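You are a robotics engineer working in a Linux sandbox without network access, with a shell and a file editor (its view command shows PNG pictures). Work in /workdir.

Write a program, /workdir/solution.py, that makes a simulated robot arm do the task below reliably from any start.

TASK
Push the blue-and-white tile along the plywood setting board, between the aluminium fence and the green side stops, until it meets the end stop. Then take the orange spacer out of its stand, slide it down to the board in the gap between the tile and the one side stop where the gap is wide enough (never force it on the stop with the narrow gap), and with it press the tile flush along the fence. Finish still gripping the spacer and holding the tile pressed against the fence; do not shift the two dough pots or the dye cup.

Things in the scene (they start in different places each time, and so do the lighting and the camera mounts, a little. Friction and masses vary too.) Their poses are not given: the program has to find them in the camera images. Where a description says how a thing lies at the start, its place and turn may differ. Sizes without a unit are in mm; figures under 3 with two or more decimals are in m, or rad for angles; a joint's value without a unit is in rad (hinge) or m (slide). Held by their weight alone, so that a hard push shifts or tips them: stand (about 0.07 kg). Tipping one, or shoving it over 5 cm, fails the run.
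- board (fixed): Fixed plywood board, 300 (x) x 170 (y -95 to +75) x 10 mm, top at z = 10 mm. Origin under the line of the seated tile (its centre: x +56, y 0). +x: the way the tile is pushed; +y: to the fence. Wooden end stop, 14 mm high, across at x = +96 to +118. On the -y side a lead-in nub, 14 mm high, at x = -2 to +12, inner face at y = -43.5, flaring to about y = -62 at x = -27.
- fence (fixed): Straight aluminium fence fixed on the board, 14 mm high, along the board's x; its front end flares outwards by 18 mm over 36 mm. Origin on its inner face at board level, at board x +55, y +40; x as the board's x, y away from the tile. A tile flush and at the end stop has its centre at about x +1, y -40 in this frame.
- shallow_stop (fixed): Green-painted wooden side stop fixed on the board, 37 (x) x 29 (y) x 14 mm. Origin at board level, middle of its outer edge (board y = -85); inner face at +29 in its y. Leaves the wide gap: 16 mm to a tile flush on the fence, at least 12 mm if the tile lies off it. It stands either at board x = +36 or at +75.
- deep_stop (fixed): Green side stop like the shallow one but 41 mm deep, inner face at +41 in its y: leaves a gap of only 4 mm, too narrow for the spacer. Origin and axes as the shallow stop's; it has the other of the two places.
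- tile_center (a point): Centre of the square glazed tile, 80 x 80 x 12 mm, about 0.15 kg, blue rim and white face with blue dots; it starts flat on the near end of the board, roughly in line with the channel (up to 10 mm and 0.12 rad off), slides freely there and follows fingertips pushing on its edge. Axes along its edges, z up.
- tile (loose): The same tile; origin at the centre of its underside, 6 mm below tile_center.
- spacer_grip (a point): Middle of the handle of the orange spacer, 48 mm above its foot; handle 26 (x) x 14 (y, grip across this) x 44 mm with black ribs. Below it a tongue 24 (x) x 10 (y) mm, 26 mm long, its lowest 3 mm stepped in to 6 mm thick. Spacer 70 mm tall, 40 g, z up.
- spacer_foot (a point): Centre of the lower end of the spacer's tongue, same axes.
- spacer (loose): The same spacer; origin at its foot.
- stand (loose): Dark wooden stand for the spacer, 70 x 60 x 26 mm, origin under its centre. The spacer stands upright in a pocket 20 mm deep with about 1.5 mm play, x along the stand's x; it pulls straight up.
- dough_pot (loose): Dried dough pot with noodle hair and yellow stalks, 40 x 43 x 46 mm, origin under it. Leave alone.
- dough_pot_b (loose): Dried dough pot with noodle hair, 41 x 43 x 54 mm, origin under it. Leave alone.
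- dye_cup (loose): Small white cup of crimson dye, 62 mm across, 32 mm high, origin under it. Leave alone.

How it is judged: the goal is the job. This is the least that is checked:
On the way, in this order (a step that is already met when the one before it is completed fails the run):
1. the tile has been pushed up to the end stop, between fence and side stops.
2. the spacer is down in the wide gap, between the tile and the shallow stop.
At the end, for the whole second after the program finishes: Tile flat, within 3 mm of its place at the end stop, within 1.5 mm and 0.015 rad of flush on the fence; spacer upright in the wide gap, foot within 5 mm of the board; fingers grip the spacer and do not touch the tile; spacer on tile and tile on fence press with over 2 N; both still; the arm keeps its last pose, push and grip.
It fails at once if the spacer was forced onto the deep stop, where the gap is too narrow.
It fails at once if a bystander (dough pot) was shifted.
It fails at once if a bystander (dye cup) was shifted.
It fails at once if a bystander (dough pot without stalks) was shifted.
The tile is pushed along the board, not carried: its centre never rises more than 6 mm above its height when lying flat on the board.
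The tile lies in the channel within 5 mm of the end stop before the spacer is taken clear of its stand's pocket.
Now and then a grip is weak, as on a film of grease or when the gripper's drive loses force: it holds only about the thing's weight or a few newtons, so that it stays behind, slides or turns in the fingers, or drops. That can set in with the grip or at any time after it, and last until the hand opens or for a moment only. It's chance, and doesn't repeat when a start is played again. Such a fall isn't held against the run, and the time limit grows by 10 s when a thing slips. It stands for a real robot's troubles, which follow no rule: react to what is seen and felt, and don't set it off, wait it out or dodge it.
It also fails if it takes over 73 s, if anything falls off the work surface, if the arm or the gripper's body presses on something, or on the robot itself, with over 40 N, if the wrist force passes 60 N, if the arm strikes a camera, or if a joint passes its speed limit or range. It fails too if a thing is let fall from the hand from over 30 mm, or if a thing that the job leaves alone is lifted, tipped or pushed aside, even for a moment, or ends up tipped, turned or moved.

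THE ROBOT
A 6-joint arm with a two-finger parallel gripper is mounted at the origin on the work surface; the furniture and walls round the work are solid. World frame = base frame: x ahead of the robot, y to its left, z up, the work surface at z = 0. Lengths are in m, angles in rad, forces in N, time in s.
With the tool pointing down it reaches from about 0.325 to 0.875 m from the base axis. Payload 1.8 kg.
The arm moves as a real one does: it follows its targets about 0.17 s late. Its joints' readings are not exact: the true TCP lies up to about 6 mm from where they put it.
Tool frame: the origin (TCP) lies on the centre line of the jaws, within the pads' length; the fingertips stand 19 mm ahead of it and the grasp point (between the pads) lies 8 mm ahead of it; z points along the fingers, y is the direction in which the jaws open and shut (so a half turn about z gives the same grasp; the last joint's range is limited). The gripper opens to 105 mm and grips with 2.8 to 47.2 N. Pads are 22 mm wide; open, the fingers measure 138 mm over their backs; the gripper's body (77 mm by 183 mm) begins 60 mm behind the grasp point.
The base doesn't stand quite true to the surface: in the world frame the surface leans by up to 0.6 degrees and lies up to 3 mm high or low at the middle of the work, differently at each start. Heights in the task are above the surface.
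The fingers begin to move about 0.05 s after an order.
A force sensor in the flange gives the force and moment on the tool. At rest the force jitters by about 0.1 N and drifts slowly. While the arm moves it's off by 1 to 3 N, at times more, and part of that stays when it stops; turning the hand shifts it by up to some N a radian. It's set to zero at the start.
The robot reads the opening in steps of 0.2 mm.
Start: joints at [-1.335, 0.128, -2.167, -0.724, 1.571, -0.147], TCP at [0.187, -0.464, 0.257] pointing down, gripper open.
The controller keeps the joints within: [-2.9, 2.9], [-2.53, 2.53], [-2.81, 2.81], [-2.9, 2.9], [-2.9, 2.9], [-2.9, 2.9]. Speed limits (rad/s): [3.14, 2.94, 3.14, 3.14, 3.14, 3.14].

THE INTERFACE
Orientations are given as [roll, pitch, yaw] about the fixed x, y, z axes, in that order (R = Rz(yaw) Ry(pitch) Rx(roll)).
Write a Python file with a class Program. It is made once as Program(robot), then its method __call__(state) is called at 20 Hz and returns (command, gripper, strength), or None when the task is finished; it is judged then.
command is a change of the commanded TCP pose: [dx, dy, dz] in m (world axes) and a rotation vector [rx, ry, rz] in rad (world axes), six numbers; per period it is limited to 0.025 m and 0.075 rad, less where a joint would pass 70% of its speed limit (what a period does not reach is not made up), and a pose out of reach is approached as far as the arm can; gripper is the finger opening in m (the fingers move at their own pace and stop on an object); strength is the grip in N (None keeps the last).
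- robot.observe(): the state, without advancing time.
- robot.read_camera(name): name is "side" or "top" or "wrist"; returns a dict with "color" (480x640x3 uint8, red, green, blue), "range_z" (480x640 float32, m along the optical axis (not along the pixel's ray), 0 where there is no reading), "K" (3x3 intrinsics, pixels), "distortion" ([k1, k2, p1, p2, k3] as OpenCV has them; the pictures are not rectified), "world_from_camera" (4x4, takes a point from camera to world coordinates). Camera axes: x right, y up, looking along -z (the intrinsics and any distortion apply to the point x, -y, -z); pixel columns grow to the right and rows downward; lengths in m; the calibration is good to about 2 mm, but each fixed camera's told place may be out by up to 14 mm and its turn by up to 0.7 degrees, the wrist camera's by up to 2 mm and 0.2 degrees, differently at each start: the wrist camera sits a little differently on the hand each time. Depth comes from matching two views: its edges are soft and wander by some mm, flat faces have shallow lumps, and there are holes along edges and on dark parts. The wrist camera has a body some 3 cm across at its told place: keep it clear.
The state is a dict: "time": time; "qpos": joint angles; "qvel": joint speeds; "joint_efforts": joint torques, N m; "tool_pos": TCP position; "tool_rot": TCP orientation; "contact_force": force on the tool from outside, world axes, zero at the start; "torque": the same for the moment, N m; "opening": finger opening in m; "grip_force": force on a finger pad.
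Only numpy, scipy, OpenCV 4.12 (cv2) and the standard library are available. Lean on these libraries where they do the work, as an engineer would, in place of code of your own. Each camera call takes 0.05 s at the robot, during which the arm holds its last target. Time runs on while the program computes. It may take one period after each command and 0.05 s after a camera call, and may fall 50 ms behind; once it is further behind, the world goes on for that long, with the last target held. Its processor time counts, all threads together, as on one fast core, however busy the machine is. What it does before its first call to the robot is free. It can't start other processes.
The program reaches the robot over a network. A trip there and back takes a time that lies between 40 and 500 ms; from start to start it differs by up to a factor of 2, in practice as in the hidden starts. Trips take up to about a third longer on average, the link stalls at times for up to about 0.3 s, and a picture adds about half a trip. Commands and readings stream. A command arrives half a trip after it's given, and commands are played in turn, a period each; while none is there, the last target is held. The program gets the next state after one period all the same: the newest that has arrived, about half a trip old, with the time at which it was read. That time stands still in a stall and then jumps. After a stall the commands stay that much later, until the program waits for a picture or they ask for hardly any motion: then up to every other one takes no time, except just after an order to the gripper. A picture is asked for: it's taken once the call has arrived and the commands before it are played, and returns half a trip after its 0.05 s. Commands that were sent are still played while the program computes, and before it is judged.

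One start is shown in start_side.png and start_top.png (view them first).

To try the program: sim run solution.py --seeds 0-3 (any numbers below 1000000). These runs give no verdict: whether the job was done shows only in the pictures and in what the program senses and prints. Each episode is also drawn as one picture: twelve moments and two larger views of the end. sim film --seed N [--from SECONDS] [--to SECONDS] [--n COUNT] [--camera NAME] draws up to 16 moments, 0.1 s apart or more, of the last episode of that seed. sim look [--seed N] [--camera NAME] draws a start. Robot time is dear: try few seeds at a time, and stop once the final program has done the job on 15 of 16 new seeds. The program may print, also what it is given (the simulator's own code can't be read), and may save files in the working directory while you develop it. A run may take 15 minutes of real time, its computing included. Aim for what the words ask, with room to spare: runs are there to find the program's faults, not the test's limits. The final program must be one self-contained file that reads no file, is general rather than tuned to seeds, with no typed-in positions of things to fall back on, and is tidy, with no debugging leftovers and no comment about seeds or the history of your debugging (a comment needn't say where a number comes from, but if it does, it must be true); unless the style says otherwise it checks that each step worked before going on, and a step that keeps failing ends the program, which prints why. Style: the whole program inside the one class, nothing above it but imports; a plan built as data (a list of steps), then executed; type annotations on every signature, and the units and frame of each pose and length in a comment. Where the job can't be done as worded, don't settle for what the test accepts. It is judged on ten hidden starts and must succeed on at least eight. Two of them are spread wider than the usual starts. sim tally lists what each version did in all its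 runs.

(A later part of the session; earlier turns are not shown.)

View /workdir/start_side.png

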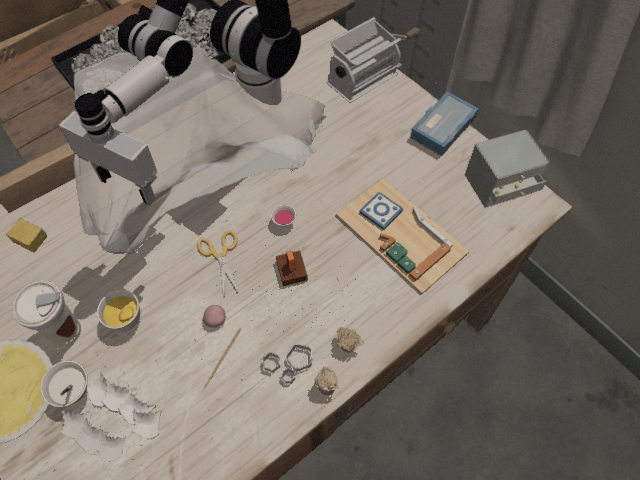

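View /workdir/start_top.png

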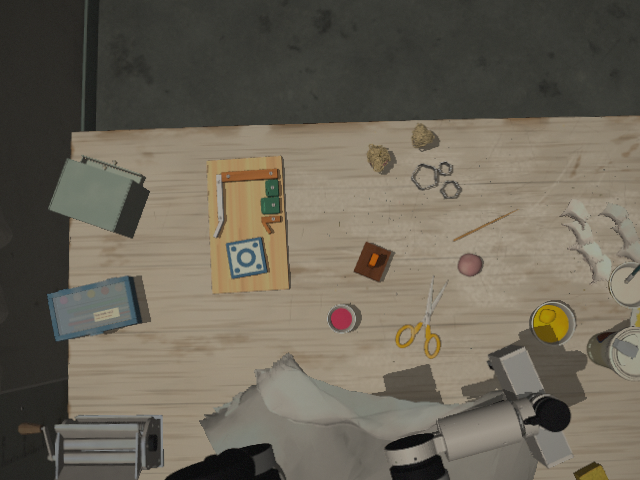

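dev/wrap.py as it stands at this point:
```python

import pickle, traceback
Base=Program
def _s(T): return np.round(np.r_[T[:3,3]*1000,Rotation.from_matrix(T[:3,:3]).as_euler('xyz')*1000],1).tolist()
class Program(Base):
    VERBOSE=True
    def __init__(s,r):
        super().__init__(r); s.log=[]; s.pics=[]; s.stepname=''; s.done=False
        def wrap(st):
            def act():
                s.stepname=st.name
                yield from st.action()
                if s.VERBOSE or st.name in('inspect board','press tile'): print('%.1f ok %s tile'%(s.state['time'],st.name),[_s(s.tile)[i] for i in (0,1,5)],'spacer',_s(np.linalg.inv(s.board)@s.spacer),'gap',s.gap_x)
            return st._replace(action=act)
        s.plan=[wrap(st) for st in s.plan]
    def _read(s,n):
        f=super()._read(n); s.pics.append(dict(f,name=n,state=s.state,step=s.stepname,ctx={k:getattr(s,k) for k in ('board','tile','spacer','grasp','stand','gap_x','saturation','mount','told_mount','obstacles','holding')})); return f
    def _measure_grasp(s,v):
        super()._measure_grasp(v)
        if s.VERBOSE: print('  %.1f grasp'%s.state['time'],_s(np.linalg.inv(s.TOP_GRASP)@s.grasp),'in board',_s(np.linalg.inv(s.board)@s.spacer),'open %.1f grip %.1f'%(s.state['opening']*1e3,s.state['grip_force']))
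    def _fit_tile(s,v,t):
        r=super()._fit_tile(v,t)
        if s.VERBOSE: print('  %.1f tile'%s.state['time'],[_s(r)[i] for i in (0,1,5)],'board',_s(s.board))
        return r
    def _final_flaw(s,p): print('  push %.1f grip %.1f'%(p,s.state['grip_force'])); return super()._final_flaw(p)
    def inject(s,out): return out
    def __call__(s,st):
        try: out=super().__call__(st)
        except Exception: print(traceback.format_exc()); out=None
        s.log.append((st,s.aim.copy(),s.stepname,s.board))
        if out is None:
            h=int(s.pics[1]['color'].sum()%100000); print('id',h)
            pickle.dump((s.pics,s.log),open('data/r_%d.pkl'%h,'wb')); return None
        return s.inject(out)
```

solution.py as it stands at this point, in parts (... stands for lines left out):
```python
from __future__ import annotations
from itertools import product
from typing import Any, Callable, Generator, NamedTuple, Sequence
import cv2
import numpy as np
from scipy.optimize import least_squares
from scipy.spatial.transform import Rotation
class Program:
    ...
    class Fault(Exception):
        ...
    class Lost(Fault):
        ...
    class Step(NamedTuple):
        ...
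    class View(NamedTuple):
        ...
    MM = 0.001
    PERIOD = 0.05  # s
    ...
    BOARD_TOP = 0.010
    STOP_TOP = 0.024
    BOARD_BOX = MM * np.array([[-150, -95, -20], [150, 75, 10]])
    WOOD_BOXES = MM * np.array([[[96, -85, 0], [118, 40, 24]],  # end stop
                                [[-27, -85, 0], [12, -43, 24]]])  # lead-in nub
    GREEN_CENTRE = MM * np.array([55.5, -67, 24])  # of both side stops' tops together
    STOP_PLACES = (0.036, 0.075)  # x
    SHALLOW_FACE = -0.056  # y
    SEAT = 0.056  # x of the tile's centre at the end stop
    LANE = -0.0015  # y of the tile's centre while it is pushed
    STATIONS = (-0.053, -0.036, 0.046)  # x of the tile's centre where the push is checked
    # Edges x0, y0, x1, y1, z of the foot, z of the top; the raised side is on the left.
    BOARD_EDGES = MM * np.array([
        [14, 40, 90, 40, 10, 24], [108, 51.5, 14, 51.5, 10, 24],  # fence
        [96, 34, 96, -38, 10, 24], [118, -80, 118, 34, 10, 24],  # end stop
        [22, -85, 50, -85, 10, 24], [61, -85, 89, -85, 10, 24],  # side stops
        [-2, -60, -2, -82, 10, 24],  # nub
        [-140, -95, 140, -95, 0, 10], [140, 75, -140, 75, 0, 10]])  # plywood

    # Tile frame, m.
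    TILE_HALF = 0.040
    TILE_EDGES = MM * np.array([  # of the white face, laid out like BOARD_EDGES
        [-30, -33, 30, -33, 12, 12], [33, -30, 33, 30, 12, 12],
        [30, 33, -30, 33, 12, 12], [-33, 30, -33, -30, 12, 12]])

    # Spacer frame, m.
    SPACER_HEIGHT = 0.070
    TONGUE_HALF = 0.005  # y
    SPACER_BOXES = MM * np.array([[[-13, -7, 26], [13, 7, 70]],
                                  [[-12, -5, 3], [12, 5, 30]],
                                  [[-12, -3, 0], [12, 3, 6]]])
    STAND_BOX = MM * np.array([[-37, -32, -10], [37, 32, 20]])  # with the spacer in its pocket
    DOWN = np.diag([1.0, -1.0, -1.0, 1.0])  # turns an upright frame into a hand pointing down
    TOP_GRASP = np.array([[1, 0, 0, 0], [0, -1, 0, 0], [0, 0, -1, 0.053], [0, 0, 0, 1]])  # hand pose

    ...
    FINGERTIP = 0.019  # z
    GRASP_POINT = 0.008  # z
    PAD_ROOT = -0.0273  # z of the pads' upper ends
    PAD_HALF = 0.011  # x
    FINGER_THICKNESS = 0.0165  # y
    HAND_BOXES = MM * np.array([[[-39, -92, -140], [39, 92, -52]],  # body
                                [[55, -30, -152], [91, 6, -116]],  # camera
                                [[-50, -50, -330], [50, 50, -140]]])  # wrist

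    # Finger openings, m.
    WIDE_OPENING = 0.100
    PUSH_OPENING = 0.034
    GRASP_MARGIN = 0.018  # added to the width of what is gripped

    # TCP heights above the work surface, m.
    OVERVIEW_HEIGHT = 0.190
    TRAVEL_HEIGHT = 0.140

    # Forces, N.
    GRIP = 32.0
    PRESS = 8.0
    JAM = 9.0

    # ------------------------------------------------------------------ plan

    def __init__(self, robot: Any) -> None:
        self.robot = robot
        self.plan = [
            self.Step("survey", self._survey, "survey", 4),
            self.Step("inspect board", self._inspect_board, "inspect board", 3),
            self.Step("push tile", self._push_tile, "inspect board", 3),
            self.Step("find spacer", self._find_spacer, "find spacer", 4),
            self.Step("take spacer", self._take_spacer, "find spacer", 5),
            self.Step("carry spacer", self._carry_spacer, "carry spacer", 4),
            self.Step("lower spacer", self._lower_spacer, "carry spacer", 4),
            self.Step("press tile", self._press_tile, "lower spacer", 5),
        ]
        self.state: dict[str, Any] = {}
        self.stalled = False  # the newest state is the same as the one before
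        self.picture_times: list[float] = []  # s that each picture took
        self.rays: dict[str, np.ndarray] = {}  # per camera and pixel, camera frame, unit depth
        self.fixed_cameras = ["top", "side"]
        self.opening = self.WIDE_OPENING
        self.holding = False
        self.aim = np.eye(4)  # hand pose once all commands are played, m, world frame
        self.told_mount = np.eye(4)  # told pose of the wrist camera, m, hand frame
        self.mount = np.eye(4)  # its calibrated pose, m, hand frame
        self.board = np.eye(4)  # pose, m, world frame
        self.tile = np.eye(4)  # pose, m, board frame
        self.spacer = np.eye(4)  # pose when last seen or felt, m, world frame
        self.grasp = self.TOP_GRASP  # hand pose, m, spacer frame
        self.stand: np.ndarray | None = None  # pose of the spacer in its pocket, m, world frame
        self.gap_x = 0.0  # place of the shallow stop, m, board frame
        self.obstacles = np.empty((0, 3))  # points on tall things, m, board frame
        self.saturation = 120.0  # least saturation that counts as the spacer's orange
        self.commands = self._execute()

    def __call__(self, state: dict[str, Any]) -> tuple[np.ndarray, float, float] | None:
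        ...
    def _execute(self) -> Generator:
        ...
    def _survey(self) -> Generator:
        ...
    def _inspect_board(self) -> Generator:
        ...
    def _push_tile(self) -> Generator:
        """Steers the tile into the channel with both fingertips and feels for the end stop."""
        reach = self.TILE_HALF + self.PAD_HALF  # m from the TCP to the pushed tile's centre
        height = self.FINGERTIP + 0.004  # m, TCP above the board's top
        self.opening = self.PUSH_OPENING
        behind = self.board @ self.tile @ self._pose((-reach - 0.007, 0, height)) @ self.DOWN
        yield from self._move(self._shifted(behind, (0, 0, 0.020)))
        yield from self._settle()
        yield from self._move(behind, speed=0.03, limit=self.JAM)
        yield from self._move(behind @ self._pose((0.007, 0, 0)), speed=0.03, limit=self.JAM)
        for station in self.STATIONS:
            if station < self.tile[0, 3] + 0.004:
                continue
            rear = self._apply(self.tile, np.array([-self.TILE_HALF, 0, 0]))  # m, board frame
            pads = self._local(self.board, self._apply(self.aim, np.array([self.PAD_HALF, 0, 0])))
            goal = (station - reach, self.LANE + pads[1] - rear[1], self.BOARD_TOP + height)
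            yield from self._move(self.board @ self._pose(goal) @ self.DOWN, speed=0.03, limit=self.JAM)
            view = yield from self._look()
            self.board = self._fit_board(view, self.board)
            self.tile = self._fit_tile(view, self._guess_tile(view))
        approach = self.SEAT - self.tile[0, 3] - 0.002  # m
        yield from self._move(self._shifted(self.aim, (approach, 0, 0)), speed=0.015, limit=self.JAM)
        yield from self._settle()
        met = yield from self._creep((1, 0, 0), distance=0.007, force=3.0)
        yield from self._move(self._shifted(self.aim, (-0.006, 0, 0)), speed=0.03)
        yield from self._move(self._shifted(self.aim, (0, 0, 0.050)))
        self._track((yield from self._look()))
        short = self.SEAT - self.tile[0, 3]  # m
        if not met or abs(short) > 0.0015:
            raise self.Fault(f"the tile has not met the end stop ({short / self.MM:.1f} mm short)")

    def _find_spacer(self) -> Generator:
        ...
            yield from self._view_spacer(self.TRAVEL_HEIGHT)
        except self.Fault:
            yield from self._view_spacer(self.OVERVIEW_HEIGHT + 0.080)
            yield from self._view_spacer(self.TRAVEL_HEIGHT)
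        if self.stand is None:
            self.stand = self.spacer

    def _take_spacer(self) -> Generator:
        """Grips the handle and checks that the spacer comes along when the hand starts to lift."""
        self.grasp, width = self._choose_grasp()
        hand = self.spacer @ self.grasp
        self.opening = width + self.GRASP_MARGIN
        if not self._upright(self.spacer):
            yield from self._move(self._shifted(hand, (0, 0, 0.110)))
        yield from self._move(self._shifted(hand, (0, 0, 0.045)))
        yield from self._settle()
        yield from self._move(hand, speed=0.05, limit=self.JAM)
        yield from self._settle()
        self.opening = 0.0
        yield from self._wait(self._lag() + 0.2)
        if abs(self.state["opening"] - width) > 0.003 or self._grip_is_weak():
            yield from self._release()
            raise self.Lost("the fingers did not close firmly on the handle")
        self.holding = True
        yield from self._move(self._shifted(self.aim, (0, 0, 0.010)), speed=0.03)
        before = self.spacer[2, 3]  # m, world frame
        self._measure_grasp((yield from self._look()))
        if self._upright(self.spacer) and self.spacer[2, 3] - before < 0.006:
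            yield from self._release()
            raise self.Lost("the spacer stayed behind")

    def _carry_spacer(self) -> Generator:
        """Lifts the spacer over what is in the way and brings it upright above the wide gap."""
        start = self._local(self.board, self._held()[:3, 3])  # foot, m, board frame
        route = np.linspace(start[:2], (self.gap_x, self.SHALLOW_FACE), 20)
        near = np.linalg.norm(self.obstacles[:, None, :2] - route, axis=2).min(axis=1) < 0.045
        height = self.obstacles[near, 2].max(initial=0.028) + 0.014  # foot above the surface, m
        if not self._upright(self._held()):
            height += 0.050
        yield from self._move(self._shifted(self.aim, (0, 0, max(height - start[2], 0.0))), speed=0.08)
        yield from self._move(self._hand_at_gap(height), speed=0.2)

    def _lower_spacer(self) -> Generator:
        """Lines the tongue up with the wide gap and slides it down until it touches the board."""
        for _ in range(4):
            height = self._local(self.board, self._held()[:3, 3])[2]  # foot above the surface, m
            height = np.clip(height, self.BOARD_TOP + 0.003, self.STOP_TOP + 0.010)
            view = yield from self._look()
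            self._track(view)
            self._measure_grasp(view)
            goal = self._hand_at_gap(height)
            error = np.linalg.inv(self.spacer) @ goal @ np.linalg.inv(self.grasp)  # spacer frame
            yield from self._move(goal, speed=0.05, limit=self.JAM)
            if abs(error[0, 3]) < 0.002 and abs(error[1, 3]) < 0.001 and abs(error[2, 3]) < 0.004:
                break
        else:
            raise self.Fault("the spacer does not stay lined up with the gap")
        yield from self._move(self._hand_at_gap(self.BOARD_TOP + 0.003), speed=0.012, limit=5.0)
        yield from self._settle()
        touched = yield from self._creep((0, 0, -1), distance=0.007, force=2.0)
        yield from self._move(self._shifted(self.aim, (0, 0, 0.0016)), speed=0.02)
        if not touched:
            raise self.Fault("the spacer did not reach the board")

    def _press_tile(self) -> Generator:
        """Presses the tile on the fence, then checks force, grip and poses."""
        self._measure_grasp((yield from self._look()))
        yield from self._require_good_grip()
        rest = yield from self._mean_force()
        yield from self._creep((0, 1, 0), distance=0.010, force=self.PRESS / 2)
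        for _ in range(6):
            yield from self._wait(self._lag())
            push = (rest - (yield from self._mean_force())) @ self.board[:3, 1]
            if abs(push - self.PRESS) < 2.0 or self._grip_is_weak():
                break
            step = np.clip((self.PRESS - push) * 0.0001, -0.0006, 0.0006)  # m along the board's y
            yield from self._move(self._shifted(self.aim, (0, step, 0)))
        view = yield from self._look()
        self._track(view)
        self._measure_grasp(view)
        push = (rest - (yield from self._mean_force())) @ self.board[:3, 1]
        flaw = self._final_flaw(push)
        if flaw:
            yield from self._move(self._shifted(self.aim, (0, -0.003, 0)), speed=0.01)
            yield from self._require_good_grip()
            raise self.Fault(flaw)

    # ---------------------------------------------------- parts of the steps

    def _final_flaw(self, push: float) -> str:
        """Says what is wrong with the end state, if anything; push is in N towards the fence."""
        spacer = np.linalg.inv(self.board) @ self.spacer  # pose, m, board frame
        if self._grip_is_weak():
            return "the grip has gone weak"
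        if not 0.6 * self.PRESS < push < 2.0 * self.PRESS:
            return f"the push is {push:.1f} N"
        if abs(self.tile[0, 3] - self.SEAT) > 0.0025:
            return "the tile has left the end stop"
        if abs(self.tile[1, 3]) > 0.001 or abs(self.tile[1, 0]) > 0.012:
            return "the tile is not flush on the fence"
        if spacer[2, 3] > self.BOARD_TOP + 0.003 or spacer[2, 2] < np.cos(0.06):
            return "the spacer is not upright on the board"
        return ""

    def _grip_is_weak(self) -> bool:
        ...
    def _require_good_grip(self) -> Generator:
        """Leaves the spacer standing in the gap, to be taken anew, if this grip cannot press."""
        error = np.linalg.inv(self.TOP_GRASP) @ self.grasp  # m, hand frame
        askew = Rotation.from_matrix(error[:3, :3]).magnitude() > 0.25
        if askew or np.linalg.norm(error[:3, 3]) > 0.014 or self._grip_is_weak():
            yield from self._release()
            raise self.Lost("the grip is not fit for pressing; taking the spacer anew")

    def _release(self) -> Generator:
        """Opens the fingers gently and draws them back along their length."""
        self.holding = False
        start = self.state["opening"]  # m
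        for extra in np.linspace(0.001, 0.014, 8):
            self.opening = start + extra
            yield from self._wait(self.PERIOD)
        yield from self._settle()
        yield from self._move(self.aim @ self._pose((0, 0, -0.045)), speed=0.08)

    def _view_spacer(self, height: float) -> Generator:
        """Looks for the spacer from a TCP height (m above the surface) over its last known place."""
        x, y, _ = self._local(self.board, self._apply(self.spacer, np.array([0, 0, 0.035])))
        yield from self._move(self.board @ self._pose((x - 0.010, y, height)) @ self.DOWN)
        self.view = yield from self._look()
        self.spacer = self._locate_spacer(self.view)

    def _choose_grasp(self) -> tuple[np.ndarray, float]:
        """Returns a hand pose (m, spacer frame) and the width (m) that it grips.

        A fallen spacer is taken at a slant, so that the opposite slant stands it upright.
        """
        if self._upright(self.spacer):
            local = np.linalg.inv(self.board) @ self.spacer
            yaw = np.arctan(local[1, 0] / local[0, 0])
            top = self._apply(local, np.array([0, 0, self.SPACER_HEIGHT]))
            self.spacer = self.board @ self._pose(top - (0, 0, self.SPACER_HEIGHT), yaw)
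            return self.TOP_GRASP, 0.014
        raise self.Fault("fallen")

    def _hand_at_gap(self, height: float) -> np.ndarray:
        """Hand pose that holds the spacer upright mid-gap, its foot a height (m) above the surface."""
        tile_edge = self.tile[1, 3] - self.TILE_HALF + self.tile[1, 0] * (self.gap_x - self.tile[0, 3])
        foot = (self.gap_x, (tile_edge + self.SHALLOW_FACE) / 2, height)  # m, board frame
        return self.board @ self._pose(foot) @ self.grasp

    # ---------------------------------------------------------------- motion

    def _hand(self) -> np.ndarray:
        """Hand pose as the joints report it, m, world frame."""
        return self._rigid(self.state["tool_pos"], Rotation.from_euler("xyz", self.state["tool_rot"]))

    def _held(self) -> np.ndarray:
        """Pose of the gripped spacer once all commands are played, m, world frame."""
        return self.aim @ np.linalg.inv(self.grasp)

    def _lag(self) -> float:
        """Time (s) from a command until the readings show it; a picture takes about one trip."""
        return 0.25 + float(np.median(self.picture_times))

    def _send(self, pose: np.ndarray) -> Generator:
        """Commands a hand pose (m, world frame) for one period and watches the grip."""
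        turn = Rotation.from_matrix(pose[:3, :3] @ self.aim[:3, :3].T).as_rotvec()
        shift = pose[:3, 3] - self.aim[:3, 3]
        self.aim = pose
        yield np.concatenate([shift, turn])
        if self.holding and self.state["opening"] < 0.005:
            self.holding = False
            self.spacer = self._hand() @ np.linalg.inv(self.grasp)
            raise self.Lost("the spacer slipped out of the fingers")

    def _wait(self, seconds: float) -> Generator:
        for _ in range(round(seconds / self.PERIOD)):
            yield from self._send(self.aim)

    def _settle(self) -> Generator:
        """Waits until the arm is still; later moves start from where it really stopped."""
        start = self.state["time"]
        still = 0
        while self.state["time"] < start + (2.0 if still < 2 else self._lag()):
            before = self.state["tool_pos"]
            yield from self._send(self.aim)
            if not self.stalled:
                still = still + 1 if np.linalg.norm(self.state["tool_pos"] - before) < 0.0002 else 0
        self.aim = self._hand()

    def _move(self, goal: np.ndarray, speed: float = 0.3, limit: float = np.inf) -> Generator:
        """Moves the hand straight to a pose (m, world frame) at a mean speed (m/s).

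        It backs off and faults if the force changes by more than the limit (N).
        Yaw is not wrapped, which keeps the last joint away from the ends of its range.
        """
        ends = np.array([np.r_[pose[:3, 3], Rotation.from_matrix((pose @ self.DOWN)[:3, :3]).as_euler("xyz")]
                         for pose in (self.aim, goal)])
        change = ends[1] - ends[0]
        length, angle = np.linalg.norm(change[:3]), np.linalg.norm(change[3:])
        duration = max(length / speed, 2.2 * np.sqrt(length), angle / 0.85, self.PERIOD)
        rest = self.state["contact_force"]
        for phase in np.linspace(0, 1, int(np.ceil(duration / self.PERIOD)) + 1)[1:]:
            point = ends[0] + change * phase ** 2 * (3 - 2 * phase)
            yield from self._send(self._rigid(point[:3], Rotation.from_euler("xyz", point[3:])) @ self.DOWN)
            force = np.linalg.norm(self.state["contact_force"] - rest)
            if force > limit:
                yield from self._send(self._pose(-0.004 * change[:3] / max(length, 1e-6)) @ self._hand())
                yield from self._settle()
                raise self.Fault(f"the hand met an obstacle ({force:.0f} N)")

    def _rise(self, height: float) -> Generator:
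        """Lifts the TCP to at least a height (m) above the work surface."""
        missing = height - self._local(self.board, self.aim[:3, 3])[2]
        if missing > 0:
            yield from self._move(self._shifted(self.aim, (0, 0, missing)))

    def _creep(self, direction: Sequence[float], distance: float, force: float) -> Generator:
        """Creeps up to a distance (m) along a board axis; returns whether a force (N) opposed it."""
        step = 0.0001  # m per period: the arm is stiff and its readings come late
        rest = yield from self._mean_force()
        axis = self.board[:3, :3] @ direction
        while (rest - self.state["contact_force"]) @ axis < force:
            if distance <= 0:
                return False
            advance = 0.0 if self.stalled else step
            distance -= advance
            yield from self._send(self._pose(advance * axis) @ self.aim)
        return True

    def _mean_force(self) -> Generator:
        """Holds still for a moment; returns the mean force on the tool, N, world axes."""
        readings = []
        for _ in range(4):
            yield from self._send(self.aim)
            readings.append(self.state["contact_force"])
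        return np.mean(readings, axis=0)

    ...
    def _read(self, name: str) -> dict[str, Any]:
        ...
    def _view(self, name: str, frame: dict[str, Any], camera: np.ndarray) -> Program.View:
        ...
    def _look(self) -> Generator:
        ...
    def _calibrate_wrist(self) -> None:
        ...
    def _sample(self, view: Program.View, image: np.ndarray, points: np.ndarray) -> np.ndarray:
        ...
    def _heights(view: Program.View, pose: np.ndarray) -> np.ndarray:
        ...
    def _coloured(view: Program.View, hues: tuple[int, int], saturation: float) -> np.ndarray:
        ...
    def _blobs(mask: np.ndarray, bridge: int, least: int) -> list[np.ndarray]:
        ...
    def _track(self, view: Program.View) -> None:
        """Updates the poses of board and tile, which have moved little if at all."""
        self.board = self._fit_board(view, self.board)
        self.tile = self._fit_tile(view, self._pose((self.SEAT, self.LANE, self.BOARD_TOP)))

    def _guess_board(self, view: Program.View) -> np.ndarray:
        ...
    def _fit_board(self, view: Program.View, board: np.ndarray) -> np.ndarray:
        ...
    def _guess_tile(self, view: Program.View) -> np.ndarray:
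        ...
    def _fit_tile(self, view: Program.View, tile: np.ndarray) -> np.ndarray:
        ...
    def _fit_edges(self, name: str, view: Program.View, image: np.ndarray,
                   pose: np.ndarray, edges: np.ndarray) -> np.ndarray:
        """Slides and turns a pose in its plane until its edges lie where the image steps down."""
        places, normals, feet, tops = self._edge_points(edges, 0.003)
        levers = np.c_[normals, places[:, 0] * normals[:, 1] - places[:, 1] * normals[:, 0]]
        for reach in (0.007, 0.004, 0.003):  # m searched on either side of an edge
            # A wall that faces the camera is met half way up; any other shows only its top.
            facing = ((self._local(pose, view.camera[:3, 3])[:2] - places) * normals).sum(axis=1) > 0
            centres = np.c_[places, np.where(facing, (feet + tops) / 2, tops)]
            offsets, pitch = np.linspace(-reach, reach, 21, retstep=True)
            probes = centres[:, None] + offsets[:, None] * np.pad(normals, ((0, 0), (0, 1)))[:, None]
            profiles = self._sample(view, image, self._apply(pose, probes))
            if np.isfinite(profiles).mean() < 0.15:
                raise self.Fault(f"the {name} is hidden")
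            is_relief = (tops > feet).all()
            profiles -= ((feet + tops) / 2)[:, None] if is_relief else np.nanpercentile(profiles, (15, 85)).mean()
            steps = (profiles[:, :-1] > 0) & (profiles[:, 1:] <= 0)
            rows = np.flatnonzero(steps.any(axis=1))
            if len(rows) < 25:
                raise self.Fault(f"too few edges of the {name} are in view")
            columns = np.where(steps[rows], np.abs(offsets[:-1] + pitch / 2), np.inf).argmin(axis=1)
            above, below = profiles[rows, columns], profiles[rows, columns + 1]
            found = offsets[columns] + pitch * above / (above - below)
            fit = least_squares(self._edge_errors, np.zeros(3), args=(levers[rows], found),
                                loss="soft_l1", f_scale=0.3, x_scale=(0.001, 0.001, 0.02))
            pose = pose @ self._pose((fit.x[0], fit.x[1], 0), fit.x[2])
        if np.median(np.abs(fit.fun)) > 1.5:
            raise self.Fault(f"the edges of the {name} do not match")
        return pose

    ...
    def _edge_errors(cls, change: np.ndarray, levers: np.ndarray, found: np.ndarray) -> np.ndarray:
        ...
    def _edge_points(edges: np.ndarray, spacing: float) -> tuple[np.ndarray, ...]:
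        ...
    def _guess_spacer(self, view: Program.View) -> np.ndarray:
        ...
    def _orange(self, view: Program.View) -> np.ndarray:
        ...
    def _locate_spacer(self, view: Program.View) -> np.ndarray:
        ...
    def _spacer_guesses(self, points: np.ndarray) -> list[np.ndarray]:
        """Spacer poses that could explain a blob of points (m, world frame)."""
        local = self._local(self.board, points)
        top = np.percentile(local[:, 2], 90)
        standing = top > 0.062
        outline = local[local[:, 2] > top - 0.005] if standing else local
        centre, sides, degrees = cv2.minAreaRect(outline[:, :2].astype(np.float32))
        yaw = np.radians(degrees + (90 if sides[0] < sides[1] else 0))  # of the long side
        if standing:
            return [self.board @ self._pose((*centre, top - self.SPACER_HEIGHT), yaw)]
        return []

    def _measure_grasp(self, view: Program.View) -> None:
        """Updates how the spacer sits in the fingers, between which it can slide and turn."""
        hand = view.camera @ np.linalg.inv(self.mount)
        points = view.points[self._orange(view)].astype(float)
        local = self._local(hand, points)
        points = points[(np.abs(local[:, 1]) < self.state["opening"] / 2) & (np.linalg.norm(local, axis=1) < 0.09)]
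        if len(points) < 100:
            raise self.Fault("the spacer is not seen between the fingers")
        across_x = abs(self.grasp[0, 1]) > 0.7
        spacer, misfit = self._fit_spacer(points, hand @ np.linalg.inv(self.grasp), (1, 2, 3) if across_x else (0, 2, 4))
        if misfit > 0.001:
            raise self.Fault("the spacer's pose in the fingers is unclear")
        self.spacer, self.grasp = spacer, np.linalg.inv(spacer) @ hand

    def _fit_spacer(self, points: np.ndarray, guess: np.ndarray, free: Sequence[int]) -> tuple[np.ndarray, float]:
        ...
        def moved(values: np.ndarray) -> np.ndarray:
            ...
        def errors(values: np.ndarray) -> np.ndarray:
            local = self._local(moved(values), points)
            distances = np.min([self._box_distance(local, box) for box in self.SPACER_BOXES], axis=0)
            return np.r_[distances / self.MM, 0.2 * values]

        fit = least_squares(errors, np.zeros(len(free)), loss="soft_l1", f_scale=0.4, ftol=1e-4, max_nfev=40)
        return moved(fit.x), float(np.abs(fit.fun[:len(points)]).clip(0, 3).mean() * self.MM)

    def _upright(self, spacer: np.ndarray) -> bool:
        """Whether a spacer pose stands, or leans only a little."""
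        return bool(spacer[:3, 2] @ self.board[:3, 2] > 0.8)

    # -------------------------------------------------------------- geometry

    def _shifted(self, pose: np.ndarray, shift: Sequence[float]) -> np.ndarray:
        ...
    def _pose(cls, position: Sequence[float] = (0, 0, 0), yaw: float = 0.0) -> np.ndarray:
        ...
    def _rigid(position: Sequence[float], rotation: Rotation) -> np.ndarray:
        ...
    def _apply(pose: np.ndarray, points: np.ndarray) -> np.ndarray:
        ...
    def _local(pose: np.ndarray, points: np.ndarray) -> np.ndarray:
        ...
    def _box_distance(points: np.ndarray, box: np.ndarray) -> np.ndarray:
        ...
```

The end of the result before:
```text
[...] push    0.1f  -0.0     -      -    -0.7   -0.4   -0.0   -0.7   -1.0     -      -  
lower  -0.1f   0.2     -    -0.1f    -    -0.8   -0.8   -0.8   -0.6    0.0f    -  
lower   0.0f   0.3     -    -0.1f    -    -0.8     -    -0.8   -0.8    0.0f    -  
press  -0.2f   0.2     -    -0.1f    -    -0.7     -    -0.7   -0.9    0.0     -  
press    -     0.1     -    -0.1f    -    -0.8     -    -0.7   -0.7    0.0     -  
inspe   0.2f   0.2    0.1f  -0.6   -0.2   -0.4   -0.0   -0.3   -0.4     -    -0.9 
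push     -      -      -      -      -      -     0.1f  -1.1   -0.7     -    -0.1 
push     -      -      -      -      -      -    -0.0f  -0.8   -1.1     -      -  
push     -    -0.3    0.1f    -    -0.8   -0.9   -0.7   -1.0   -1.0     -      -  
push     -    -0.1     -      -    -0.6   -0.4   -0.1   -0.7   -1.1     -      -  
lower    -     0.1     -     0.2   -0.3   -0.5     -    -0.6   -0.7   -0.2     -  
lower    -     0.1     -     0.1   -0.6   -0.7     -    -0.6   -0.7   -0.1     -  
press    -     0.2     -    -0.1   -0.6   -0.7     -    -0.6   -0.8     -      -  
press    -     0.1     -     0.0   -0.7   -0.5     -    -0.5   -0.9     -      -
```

```bash
cd /workdir; python3 - <<'E'
s=open('solution.py').read()
def rep(a,b):
    global s
    assert s.count(a)==1,(s.count(a),a)
    s=s.replace(a,b)
def sect(a,b,new):
    global s
    i=s.index(a);j=s.index(b,i);s=s[:i]+new+s[j:]
rep("[108, 51.5, 14, 51.5, 10, 24]","[108, 52, 14, 52, 10, 24]")
rep("""        [-140, -95, 140, -95, 0, 10], [140, 75, -140, 75, 0, 10]])  # plywood
""","""        [-140, -95, 140, -95, 0, 10], [140, 75, -140, 75, 0, 10],  # plywood, sides
        [150, -88, 150, 68, 0, 10], [-150, 68, -150, -88, 0, 10]])  # plywood, ends
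    EDGE_LOSS = 0.0007  # the depth picture trims this much off an edge whose wall is hidden
""")
rep("LANE = -0.0015","LANE = -0.0012")
rep("    TONGUE_HALF = 0.005  # y\n","    HANDLE = MM * np.array([0, 0, 48])  # its middle\n    HANDLE_WIDTHS = (0.026, 0.014)  # along x and y\n")
rep("""[[-50, -50, -330], [50, 50, -140]]])  # wrist
""","""[[-40, -40, -245], [40, 40, -140]]])  # wrist
    WRIST = MM * np.array([0, 0, -197])  # where the last two joint axes meet

    # Arm, m.
    ARM_OFFSET = 0.073  # of the wrist from the base axis, across the arm's plane
    LINK_BOX = MM * np.array([[-250, -120, -45], [0, 50, 45]])  # last link: origin at the wrist, x along it
""")
rep("GRIP = 32.0\n    PRESS = 8.0\n    JAM = 9.0","GRIP = 26.0\n    PRESS = 7.0  # on the tile at the end\n    JAM = 9.0  # stops a move that should be free")
rep("""        self.saturation = 120.0""","""        self.surroundings = np.empty((0, 3))  # points of the last view of the free spacer, m, world frame
        self.saturation = 120.0""")
rep("""        met = yield from self._creep((1, 0, 0), distance=0.007, force=3.0)
""","""        rest = yield from self._mean_force()
        met = yield from self._creep((1, 0, 0), rest, distance=0.008, force=3.0)
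""")
rep("abs(short) > 0.0015","abs(short) > 0.002")
sect("    def _take_spacer","    # ---------------------------------------------------- parts of the steps",'''    def _take_spacer(self) -> Generator:
        """Grips the handle and checks that the spacer comes along when the hand starts to lift."""
        if self._upright(self.spacer):
            self._plan_top_grasp()
        else:
            self._plan_slanted_grasp()
            yield from self._move(self._shifted(self.spacer @ self.grasp, (0, 0, self.TURNING_HEIGHT)))
        hand = self.spacer @ self.grasp
        yield from self._move(self._shifted(hand, (0, 0, 0.045)))
        yield from self._settle()
        yield from self._move(hand, speed=0.05, limit=self.JAM)
        yield from self._settle()
        self.opening = 0.0
        yield from self._wait(self._lag() + 0.1)
        yield from self._settle()
        before = self._apply(self.spacer, self.HANDLE)  # m, world frame
        try:
            if abs(self.state["opening"] - self.HANDLE_WIDTHS[self._jaw_axis()]) > 0.003 or self._grip_is_weak():
                raise self.Fault("the fingers did not close firmly on the handle")
            self.holding = True
            yield from self._move(self._shifted(self.aim, (0, 0, 0.010)), speed=0.03)
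            self._measure_grasp((yield from self._look()))
            if (self._apply(self.spacer, self.HANDLE) - before)[2] < 0.005 or self._grip_is_weak():
                raise self.Fault("the grip does not hold the spacer")
        except self.Fault:
            yield from self._release()
            raise

    def _carry_spacer(self) -> Generator:
        """Brings the spacer upright above the wide gap, high enough to pass even if it slides down."""
        start = self._local(self.board, self._held()[:3, 3])  # foot, m, board frame
        route = np.linspace(start[:2], self._gap_centre(), 20)
        upright = self._upright(self._held())
        if upright and np.linalg.norm(route[-1] - route[0]) < 0.008:
            return
        near = np.linalg.norm(self.obstacles[:, None, :2] - route, axis=2).min(axis=1) < 0.045
        height = self.obstacles[near, 2].max(initial=0.026) + 0.035  # foot above the surface, m
        lift = max(height - start[2], 0.0) if upright else self.TURNING_HEIGHT
        yield from self._move(self._shifted(self.aim, (0, 0, lift)), speed=0.1)
        if not upright:
            yield from self._move(self._hand_at_gap(self.TURNING_HEIGHT), speed=0.16)
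        yield from self._move(self._hand_at_gap(height), speed=0.16)

    def _lower_spacer(self) -> Generator:
        """Lines the tongue up with the wide gap and slides it down until it touches the board."""
        lowest, highest = self.BOARD_TOP + 0.003, self.STOP_TOP + 0.004  # foot above the surface, m
        for _ in range(5):
            view = yield from self._look()
            self._track(view)
            self._measure_grasp(view)
            foot = self._local(self.board, self.spacer[:3, 3])  # m, board frame
            if (np.abs(foot[:2] - self._gap_centre()) < (0.003, 0.001)).all() and foot[2] < highest + 0.004:
                break
            yield from self._move(self._hand_at_gap(np.clip(foot[2], lowest, highest)), speed=0.05, limit=self.JAM)
        else:
            raise self.Fault("the spacer does not line up with the gap")
        yield from self._move(self._hand_at_gap(lowest), speed=0.012, limit=self.JAM / 2)
        yield from self._settle()
        rest = yield from self._mean_force()
        if (yield from self._creep((0, 0, -1), rest, distance=0.008, force=2.0)):
            # Takes the load off the foot, or its friction would pass for a push on the tile.
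            yield from self._creep((0, 0, 1), rest, distance=0.004, force=-1.5, speed=0.003)
            return
        self._measure_grasp((yield from self._look()))
        if self._local(self.board, self.spacer[:3, 3])[2] > lowest:
            raise self.Fault("the spacer did not reach the board")
        yield from self._release()
        raise self.Lost("the spacer slides in the fingers; taking it anew")

    def _press_tile(self) -> Generator:
        """Presses the tile on the fence, then checks force, grip and poses."""
        self._measure_grasp((yield from self._look()))
        yield from self._require_good_grip()
        rest = yield from self._mean_force()
        yield from self._creep((0, 1, 0), rest, distance=0.012, force=self.PRESS)
        view = yield from self._look()
        try:
            self._track(view)
            self._measure_grasp(view)
            self._check_result((rest - (yield from self._mean_force())) @ self.board[:3, 1])
        except self.Fault:
            foot = self._local(self.board, self._held()[:3, 3])  # m, board frame
            yield from self._move(self._shifted(self.aim, (0, self._gap_centre()[1] - foot[1] - 0.001, 0)), speed=0.01)
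            yield from self._settle()
            yield from self._require_good_grip()
            raise

''')
sect("    def _final_flaw","    def _release",'''    def _check_result(self, push: float) -> None:
        """Faults unless the job is done; push is in N towards the fence."""
        spacer = np.linalg.inv(self.board) @ self.spacer  # pose, m, board frame
        if self._grip_is_weak() or self.state["opening"] > self.HANDLE_WIDTHS[1] + 0.0015:
            raise self.Fault("the grip has given way")
        if not 0.7 * self.PRESS < push < 3.0 * self.PRESS:
            raise self.Fault(f"the push on the tile is {push:.1f} N")
        if abs(self.tile[0, 3] - self.SEAT) > 0.0025:
            raise self.Fault("the tile has left the end stop")
        if abs(self.tile[1, 3]) > 0.001 or abs(self.tile[1, 0]) > 0.012:
            raise self.Fault("the tile is not flush on the fence")
        if spacer[2, 3] > self.BOARD_TOP + 0.003 or spacer[2, 2] < np.cos(0.06):
            raise self.Fault("the spacer is not upright and down on the board")

    def _grip_is_weak(self) -> bool:
        return self.state["grip_force"] < 0.5 * self.GRIP

    def _jaw_axis(self) -> int:
        """The axis of the spacer across which it is gripped: 0 for x, 1 for y."""
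        return int(np.argmax(np.abs(self.grasp[:2, 1])))

    def _grasp_is_slanted(self) -> bool:
        return Rotation.from_matrix((self.DOWN @ self.grasp)[:3, :3]).magnitude() > 0.25

    def _require_good_grip(self) -> Generator:
        """Leaves the spacer standing in the gap, to be taken anew, if this grip cannot press."""
        slid = np.linalg.norm(self.grasp[:3, 3] - self.TOP_GRASP[:3, 3]) > 0.012
        if slid or self._grasp_is_slanted() or self._grip_is_weak():
            yield from self._release()
            raise self.Lost("the grip is not fit for pressing; taking the spacer anew")

''')
sect("    def _view_spacer","    # ---------------------------------------------------------------- motion",'''    def _view_spacer(self, height: float) -> Generator:
        """Looks for the spacer from a TCP height (m above the surface) over its last known place."""
        x, y, _ = self._local(self.board, self._apply(self.spacer, self.HANDLE))
        yield from self._move(self.board @ self._pose((x - 0.010, y, height)) @ self.DOWN)
        view = yield from self._look()
        self.spacer = self._locate_spacer(view)
        self.surroundings = view.points[::5, ::5].reshape(-1, 3)

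    def _gap_centre(self) -> np.ndarray:
        """x and y of the middle of the wide gap, m, board frame."""
        tile_edge = self.tile[1, 3] - self.TILE_HALF + self.tile[1, 0] * (self.gap_x - self.tile[0, 3])
        return np.array([self.gap_x, (tile_edge + self.SHALLOW_FACE) / 2])

    def _hand_at_gap(self, height: float) -> np.ndarray:
        """Hand pose that holds the spacer upright mid-gap, its foot a height (m) above the surface."""
        return self.board @ self._pose((*self._gap_centre(), height)) @ self.grasp

    # -------------------------------------------------------- grasp planning

    def _plan_top_grasp(self) -> None:
        """Sets grasp and opening for a standing spacer; the closing fingers right one that leans."""
        local = np.linalg.inv(self.board) @ self.spacer  # pose, m, board frame
        top = self._apply(local, np.array([0, 0, self.SPACER_HEIGHT]))
        pivot = np.array([0, 0, 0.010 if local[2, 2] < np.cos(0.15) else self.SPACER_HEIGHT])  # m, spacer frame
        foot = self._apply(local, pivot) - pivot
        self.spacer = self.board @ self._pose(foot, np.arctan(local[1, 0] / local[0, 0]))
        self.grasp = self.TOP_GRASP
        self.opening = self.HANDLE_WIDTHS[1] + self.GRASP_MARGIN + 2 * np.linalg.norm((top - foot)[:2])

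    def _plan_slanted_grasp(self) -> None:
        """Sets grasp and opening for a fallen spacer.

        The hand leans over the spacer's top end, so that leaning the other way stands it
        in the gap. Of the grasps with room at both places, a deep, evenly slanted one is best.
        """
        jaw_axis = int(np.argmin(np.abs(self.spacer[2, :2])))
        self.opening = self.HANDLE_WIDTHS[jaw_axis] + 0.010
        half = self.opening / 2 + self.FINGER_THICKNESS
        fingers = np.array([[-self.PAD_HALF, -half, -0.052], [self.PAD_HALF, half, self.FINGERTIP]])  # box, m, hand frame
        around = self._local(self.spacer, self.surroundings)  # m, spacer frame
        around = around[self._spacer_distance(around) > 0.0035]
        close = around[np.linalg.norm(around - self.HANDLE, axis=1) < 0.080]
        raised = self._apply(np.linalg.inv(self.board) @ self.spacer, around)  # m, board frame
        raised = np.r_[raised[(raised[:, 2] > 0.015) & (raised[:, 2] < 0.080)], self.obstacles]
        obstacles = self._apply(self.board, np.unique(np.round(raised / 0.008), axis=0) * 0.008)  # m, world frame
        seated = self.board @ self._pose((*self._gap_centre(), self.BOARD_TOP))
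        along = np.eye(3)[2]  # unit vectors, spacer frame
        up = np.eye(3)[1 - jaw_axis] * np.sign(self.spacer[2, 1 - jaw_axis])
        options = []
        for slant, side in product((0.75, 0.6, 0.45, 0.3), (1, -1)):
            ahead, across = -up * np.cos(slant) - along * np.sin(slant), side * np.cross(up, along)
            rotation = Rotation.from_matrix(np.c_[np.cross(across, ahead), across, ahead])
            central = self._rigid(self.HANDLE - self.GRASP_POINT * ahead, rotation)
            turns = [self._pose(), self._pose(yaw=np.pi)]
            rooms = [self._arm_room(seated @ turn @ central, obstacles) for turn in turns]
            arm_room = self._arm_room(self.spacer @ central, obstacles)
            for shift, lift in product((0.0, -0.008, 0.008), np.arange(0.002, 0.017, 0.002)):
                grasp = self._pose(shift * along + lift * up) @ central
                finger_room = self._box_distance(self._local(grasp, close), fingers).min(initial=1.0)
                room = min(arm_room + lift, max(rooms), 0.025)
                if finger_room > 0.002 and room > 0.004:
                    score = 0.5 * room - lift - 0.2 * abs(shift) + 0.015 * slant
                    options.append((score, turns[int(np.argmax(rooms))], grasp))
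        if not options:
            raise self.Fault("there is no room to grip the fallen spacer")
        _, turn, grasp = options[int(np.argmax([option[0] for option in options]))]
        self.spacer, self.grasp = self.spacer @ turn, turn @ grasp

    def _arm_room(self, hand: np.ndarray, obstacles: np.ndarray) -> float:
        """Room (m) between hand or last link and the table or obstacle points (m, world frame).

        It is zero for a hand pose that the last joint cannot reach.
        """
        wrist = self._apply(hand, self.WRIST)
        heading = np.arctan2(wrist[1], wrist[0]) - np.arcsin(self.ARM_OFFSET / np.linalg.norm(wrist[:2]))
        pitch, _, twist = Rotation.from_matrix((self._pose(yaw=-heading) @ hand @ self.DOWN)[:3, :3]).as_euler("YXZ")
        if abs(twist) > 2.7:
            return 0.0
        link = self._rigid(wrist, Rotation.from_euler("ZY", (heading, pitch)))
        rooms = []
        for pose, box in [(link, self.LINK_BOX), *product([hand], self.HAND_BOXES)]:
            corners = self._apply(pose, np.array(list(product(*box.T))))
            rooms.append(self._local(self.board, corners)[:, 2].min())
            rooms.append(self._box_distance(self._local(pose, obstacles), box).min(initial=1.0))
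        return min(rooms)

''')
rep("""    TRAVEL_HEIGHT = 0.140
""","""    TRAVEL_HEIGHT = 0.140
    TURNING_HEIGHT = 0.130  # roughly, while the hand changes its slant
""")
sect("    def _creep","    def _mean_force",'''    def _creep(self, direction: Sequence[float], rest: np.ndarray, distance: float, force: float,
               speed: float = 0.002) -> Generator:
        """Creeps up to a distance (m) along a board axis; returns whether a force (N) opposed it.

        rest is the force reading (N, world axes) without contact. The speed (m/s) is low
        because the arm is stiff and its readings come late; it is zero while none arrive.
        """
        axis = self.board[:3, :3] @ direction
        while (rest - self.state["contact_force"]) @ axis < force:
            if distance <= 0:
                return False
            advance = 0.0 if self.stalled else speed * self.PERIOD
            distance -= advance
            yield from self._send(self._pose(advance * axis) @ self.aim)
        return True

''')
rep('''        self.tile = self._fit_tile(view, self._pose((self.SEAT, self.LANE, self.BOARD_TOP)))
''','''        if not self._grasp_is_slanted():  # a slanted hand may hide the tile
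            self.tile = self._fit_tile(view, self._pose((self.SEAT, self.LANE, self.BOARD_TOP)))
''')
rep('"""Updates the poses of board and tile, which have moved little if at all."""','"""Measures the board and the seated tile anew, as seen from where the hand now is."""')
rep("""            is_relief = (tops > feet).all()
""","")
rep("""        for reach in (0.007, 0.004""","""        is_relief = (tops > feet).all()
        for reach in (0.007, 0.004""")
rep("pitch * above / (above - below)\n","pitch * above / (above - below) + self.EDGE_LOSS * (is_relief & ~facing[rows])\n")
sect("        standing = top > 0.062","    def _measure_grasp",'''        if top > 0.062:
            centre, sides, degrees = cv2.minAreaRect(local[local[:, 2] > top - 0.005, :2].astype(np.float32))
            yaw = np.radians(degrees + (90 if sides[0] < sides[1] else 0))  # of the long side
            return [self.board @ self._pose((*centre, top - self.SPACER_HEIGHT), yaw)]
        along = np.linalg.eigh(np.cov(local.T))[1][:, -1]
        across = np.cross((0, 0, 1), along)
        across /= np.linalg.norm(across)
        axes = np.c_[across, np.cross(along, across), along]  # the middle one points up
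        low, high = np.percentile(local @ axes, (1, 99), axis=0)
        if not 0.040 < (high - low)[2] < 0.078:
            return []
        guesses = []
        for (roll, thickness), flip in product(zip((np.pi / 2, 0), self.HANDLE_WIDTHS), (0, np.pi)):
            middle = (low + high) / 2
            middle[1] = high[1] - thickness / 2
            rotation = Rotation.from_matrix(axes) * Rotation.from_euler("YZ", (flip, roll))
            guesses.append(self.board @ self._rigid(axes @ middle, rotation) @ self._pose((0, 0, -self.SPACER_HEIGHT / 2)))
        return guesses

''')
rep("""        across_x = abs(self.grasp[0, 1]) > 0.7
        spacer, misfit = self._fit_spacer(points, hand @ np.linalg.inv(self.grasp), (1, 2, 3) if across_x else (0, 2, 4))
""","""        free = (1 - self._jaw_axis(), 2, 3 + self._jaw_axis())
        spacer, misfit = self._fit_spacer(points, hand @ np.linalg.inv(self.grasp), free)
""")
rep("""            local = self._local(moved(values), points)
            distances = np.min([self._box_distance(local, box) for box in self.SPACER_BOXES], axis=0)
            return np.r_[distances / self.MM, 0.2 * values]
""","""            return np.r_[self._spacer_distance(self._local(moved(values), points)) / self.MM, 0.2 * values]
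""")
rep("    def _upright(",'''    def _spacer_distance(self, points: np.ndarray) -> np.ndarray:
        """Distance (m) of points in the spacer's frame from its surface, negative inside."""
        return np.min([self._box_distance(points, box) for box in self.SPACER_BOXES], axis=0)

    def _upright(''')
open('solution.py','w').write(s)
w=open('dev/wrap.py').read()
w=w.replace("_final_flaw","_check_result")
w=w.replace("    def inject(","""    def _plan_slanted_grasp(s):
        super()._plan_slanted_grasp(); print('  slanted: hand',_s(s.spacer@s.grasp@s.DOWN),'at gap',_s(s._hand_at_gap(.01)@s.DOWN))
    def inject(""")
open('dev/wrap.py','w').write(w)
E
cat solution.py dev/wrap.py > dev/logged.py; sed 's/VERBOSE=True/VERBOSE=False/' dev/logged.py > dev/quiet.py; sim run dev/quiet.py --seeds 2-7
```

```text
seed 2: ran (40.46 s, 0.12 s of it while the program computed)
  peaks (forces smoothed over 0.04 s; joint_speed as a share of its limit): {'wrist_N': 11.15, 'joint_speed': 0.43}
  printed:
    3.2 ok inspect board tile [-77.8, -2.5, -36.9] spacer [9.3, -194.2, 18.1, 4.9, -7.6, -8.2] gap 0.075
      push 8.9 grip 26.0
    39.0 ok press tile tile [55.4, 0.3, 1.1] spacer [73.1, -44.6, 11.4, -0.7, 8.0, 0.5] gap 0.075
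    Done: the spacer holds the tile against the fence.
    id 3825
seed 3: stopped at 53.28 s: the program stopped with an error, or used up its computing time (53.28 s, 0.05 s of it while the program computed)
  peaks (forces smoothed over 0.04 s; joint_speed as a share of its limit): {'wrist_N': 11.87, 'joint_speed': 0.4}
  printed:
    Traceback (most recent call last):
      File "/workdir/dev/quiet.py", line 898, in __call__
        pickle.dump((s.pics,s.log),open('data/r_%d.pkl'%h,'wb')); return None
        ~~~~~~~~~~~^^^^^^^^^^^^^^^^^^^^^^^^^^^^^^^^^^^^^^^^^^^^^
    OSError: [Errno 27] File too large
    2.9 ok inspect board tile [-78.8, 3.7, -120.2] spacer [-89.2, -228.6, 16.0, -13.4, -0.6, 5.9] gap 0.075
      push 8.4 grip 25.9
    36.7 s, press tile: the spacer is not upright and down on the board
    40.4 s, lower spacer: the spacer does not line up with the gap
    45.0 s, lower spacer: the spacer does not line up with the gap
    48.8 s, lower spacer: the spacer does not line up with the gap
    53.3 s, lower spacer: the spacer does not line up with the gap
    Giving up: 'lower spacer' failed 4 times.
    id 80001
seed 4: ran (64.86 s, 0.07 s of it while the program computed)
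  peaks (forces smoothed over 0.04 s; joint_speed as a share of its limit): {'wrist_N': 11.75, 'joint_speed': 0.45}
  printed:
    3.0 ok inspect board tile [-73.7, -6.5, 48.3] spacer [-58.7, -178.1, -3.9, -1.7, -0.7, -21.2] gap 0.036
      push 8.8 grip 26.0
    36.6 s, press tile: the spacer is not upright and down on the board
      push 8.4 grip 26.0
    50.0 s, press tile: the spacer is not upright and down on the board
      push 8.5 grip 26.0
    63.5 ok press tile tile [55.3, 0.3, 0.3] spacer [34.9, -44.7, 12.9, -2.1, 0.2, -1.5] gap 0.036
    Done: the spacer holds the tile against the fence.
    id 57415
seed 5: ran (42.55 s, 0.06 s of it while the program computed)
  peaks (forces smoothed over 0.04 s; joint_speed as a share of its limit): {'wrist_N': 9.23, 'joint_speed': 0.34}
  printed:
    3.4 ok inspect board tile [-81.3, 3.4, 14.8] spacer [-114.9, -270.3, 0.3, -1.5, -3.3, -4.5] gap 0.075
      push 8.3 grip 26.0
    41.2 ok press tile tile [55.5, 0.2, -0.9] spacer [75.1, -44.6, 11.2, -4.3, 4.4, -3.4] gap 0.075
    Done: the spacer holds the tile against the fence.
    id 79350
seed 6: ran (66.5 s, 0.06 s of it while the program computed)
  peaks (forces smoothed over 0.04 s; joint_speed as a share of its limit): {'wrist_N': 10.87, 'joint_speed': 0.41}
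  printed:
    3.2 ok inspect board tile [-86.7, 7.0, 29.4] spacer [-51.1, -323.0, 16.6, -9.8, -8.4, 7.3] gap 0.075
      push 7.8 grip 26.0
    37.6 s, press tile: the spacer is not upright and down on the board
    41.8 s, lower spacer: the spacer does not line up with the gap
      push 8.3 grip 26.0
    53.1 s, press tile: the spacer is not upright and down on the board
      push 7.9 grip 26.0
    65.1 ok press tile tile [55.7, 0.3, 1.1] spacer [76.3, -44.7, 12.6, -3.1, -4.6, -1.4] gap 0.075
    Done: the spacer holds the tile against the fence.
    id 91560
seed 7: ran (43.47 s, 0.12 s of it while the program computed)
  peaks (forces smoothed over 0.04 s; joint_speed as a share of its limit): {'wrist_N': 7.79, 'joint_speed': 0.33}
  printed:
    3.4 ok inspect board tile [-76.0, 2.0, -67.7] spacer [-144.2, -195.3, 8.1, 0.5, -16.5, 10.9] gap 0.036
    23.1 s, take spacer: the fingers did not close firmly on the handle
      push 7.9 grip 26.0
    42.1 ok press tile tile [55.3, 0.2, -1.9] spacer [35.4, -44.4, 13.0, -3.6, -2.9, -3.3] gap 0.036
    Done: the spacer holds the tile against the fence.
    id 98036
seed 2 drawn, picture: /workdir/pics/film_12_2.png
seed 3 drawn, picture: /workdir/pics/film_12_3.png
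seed 4 drawn, picture: /workdir/pics/film_12_4.png
seed 5 drawn, picture: /workdir/pics/film_12_5.png
seed 6 drawn, picture: /workdir/pics/film_12_6.png
seed 7 drawn, picture: /workdir/pics/film_12_7.png
6 run
```

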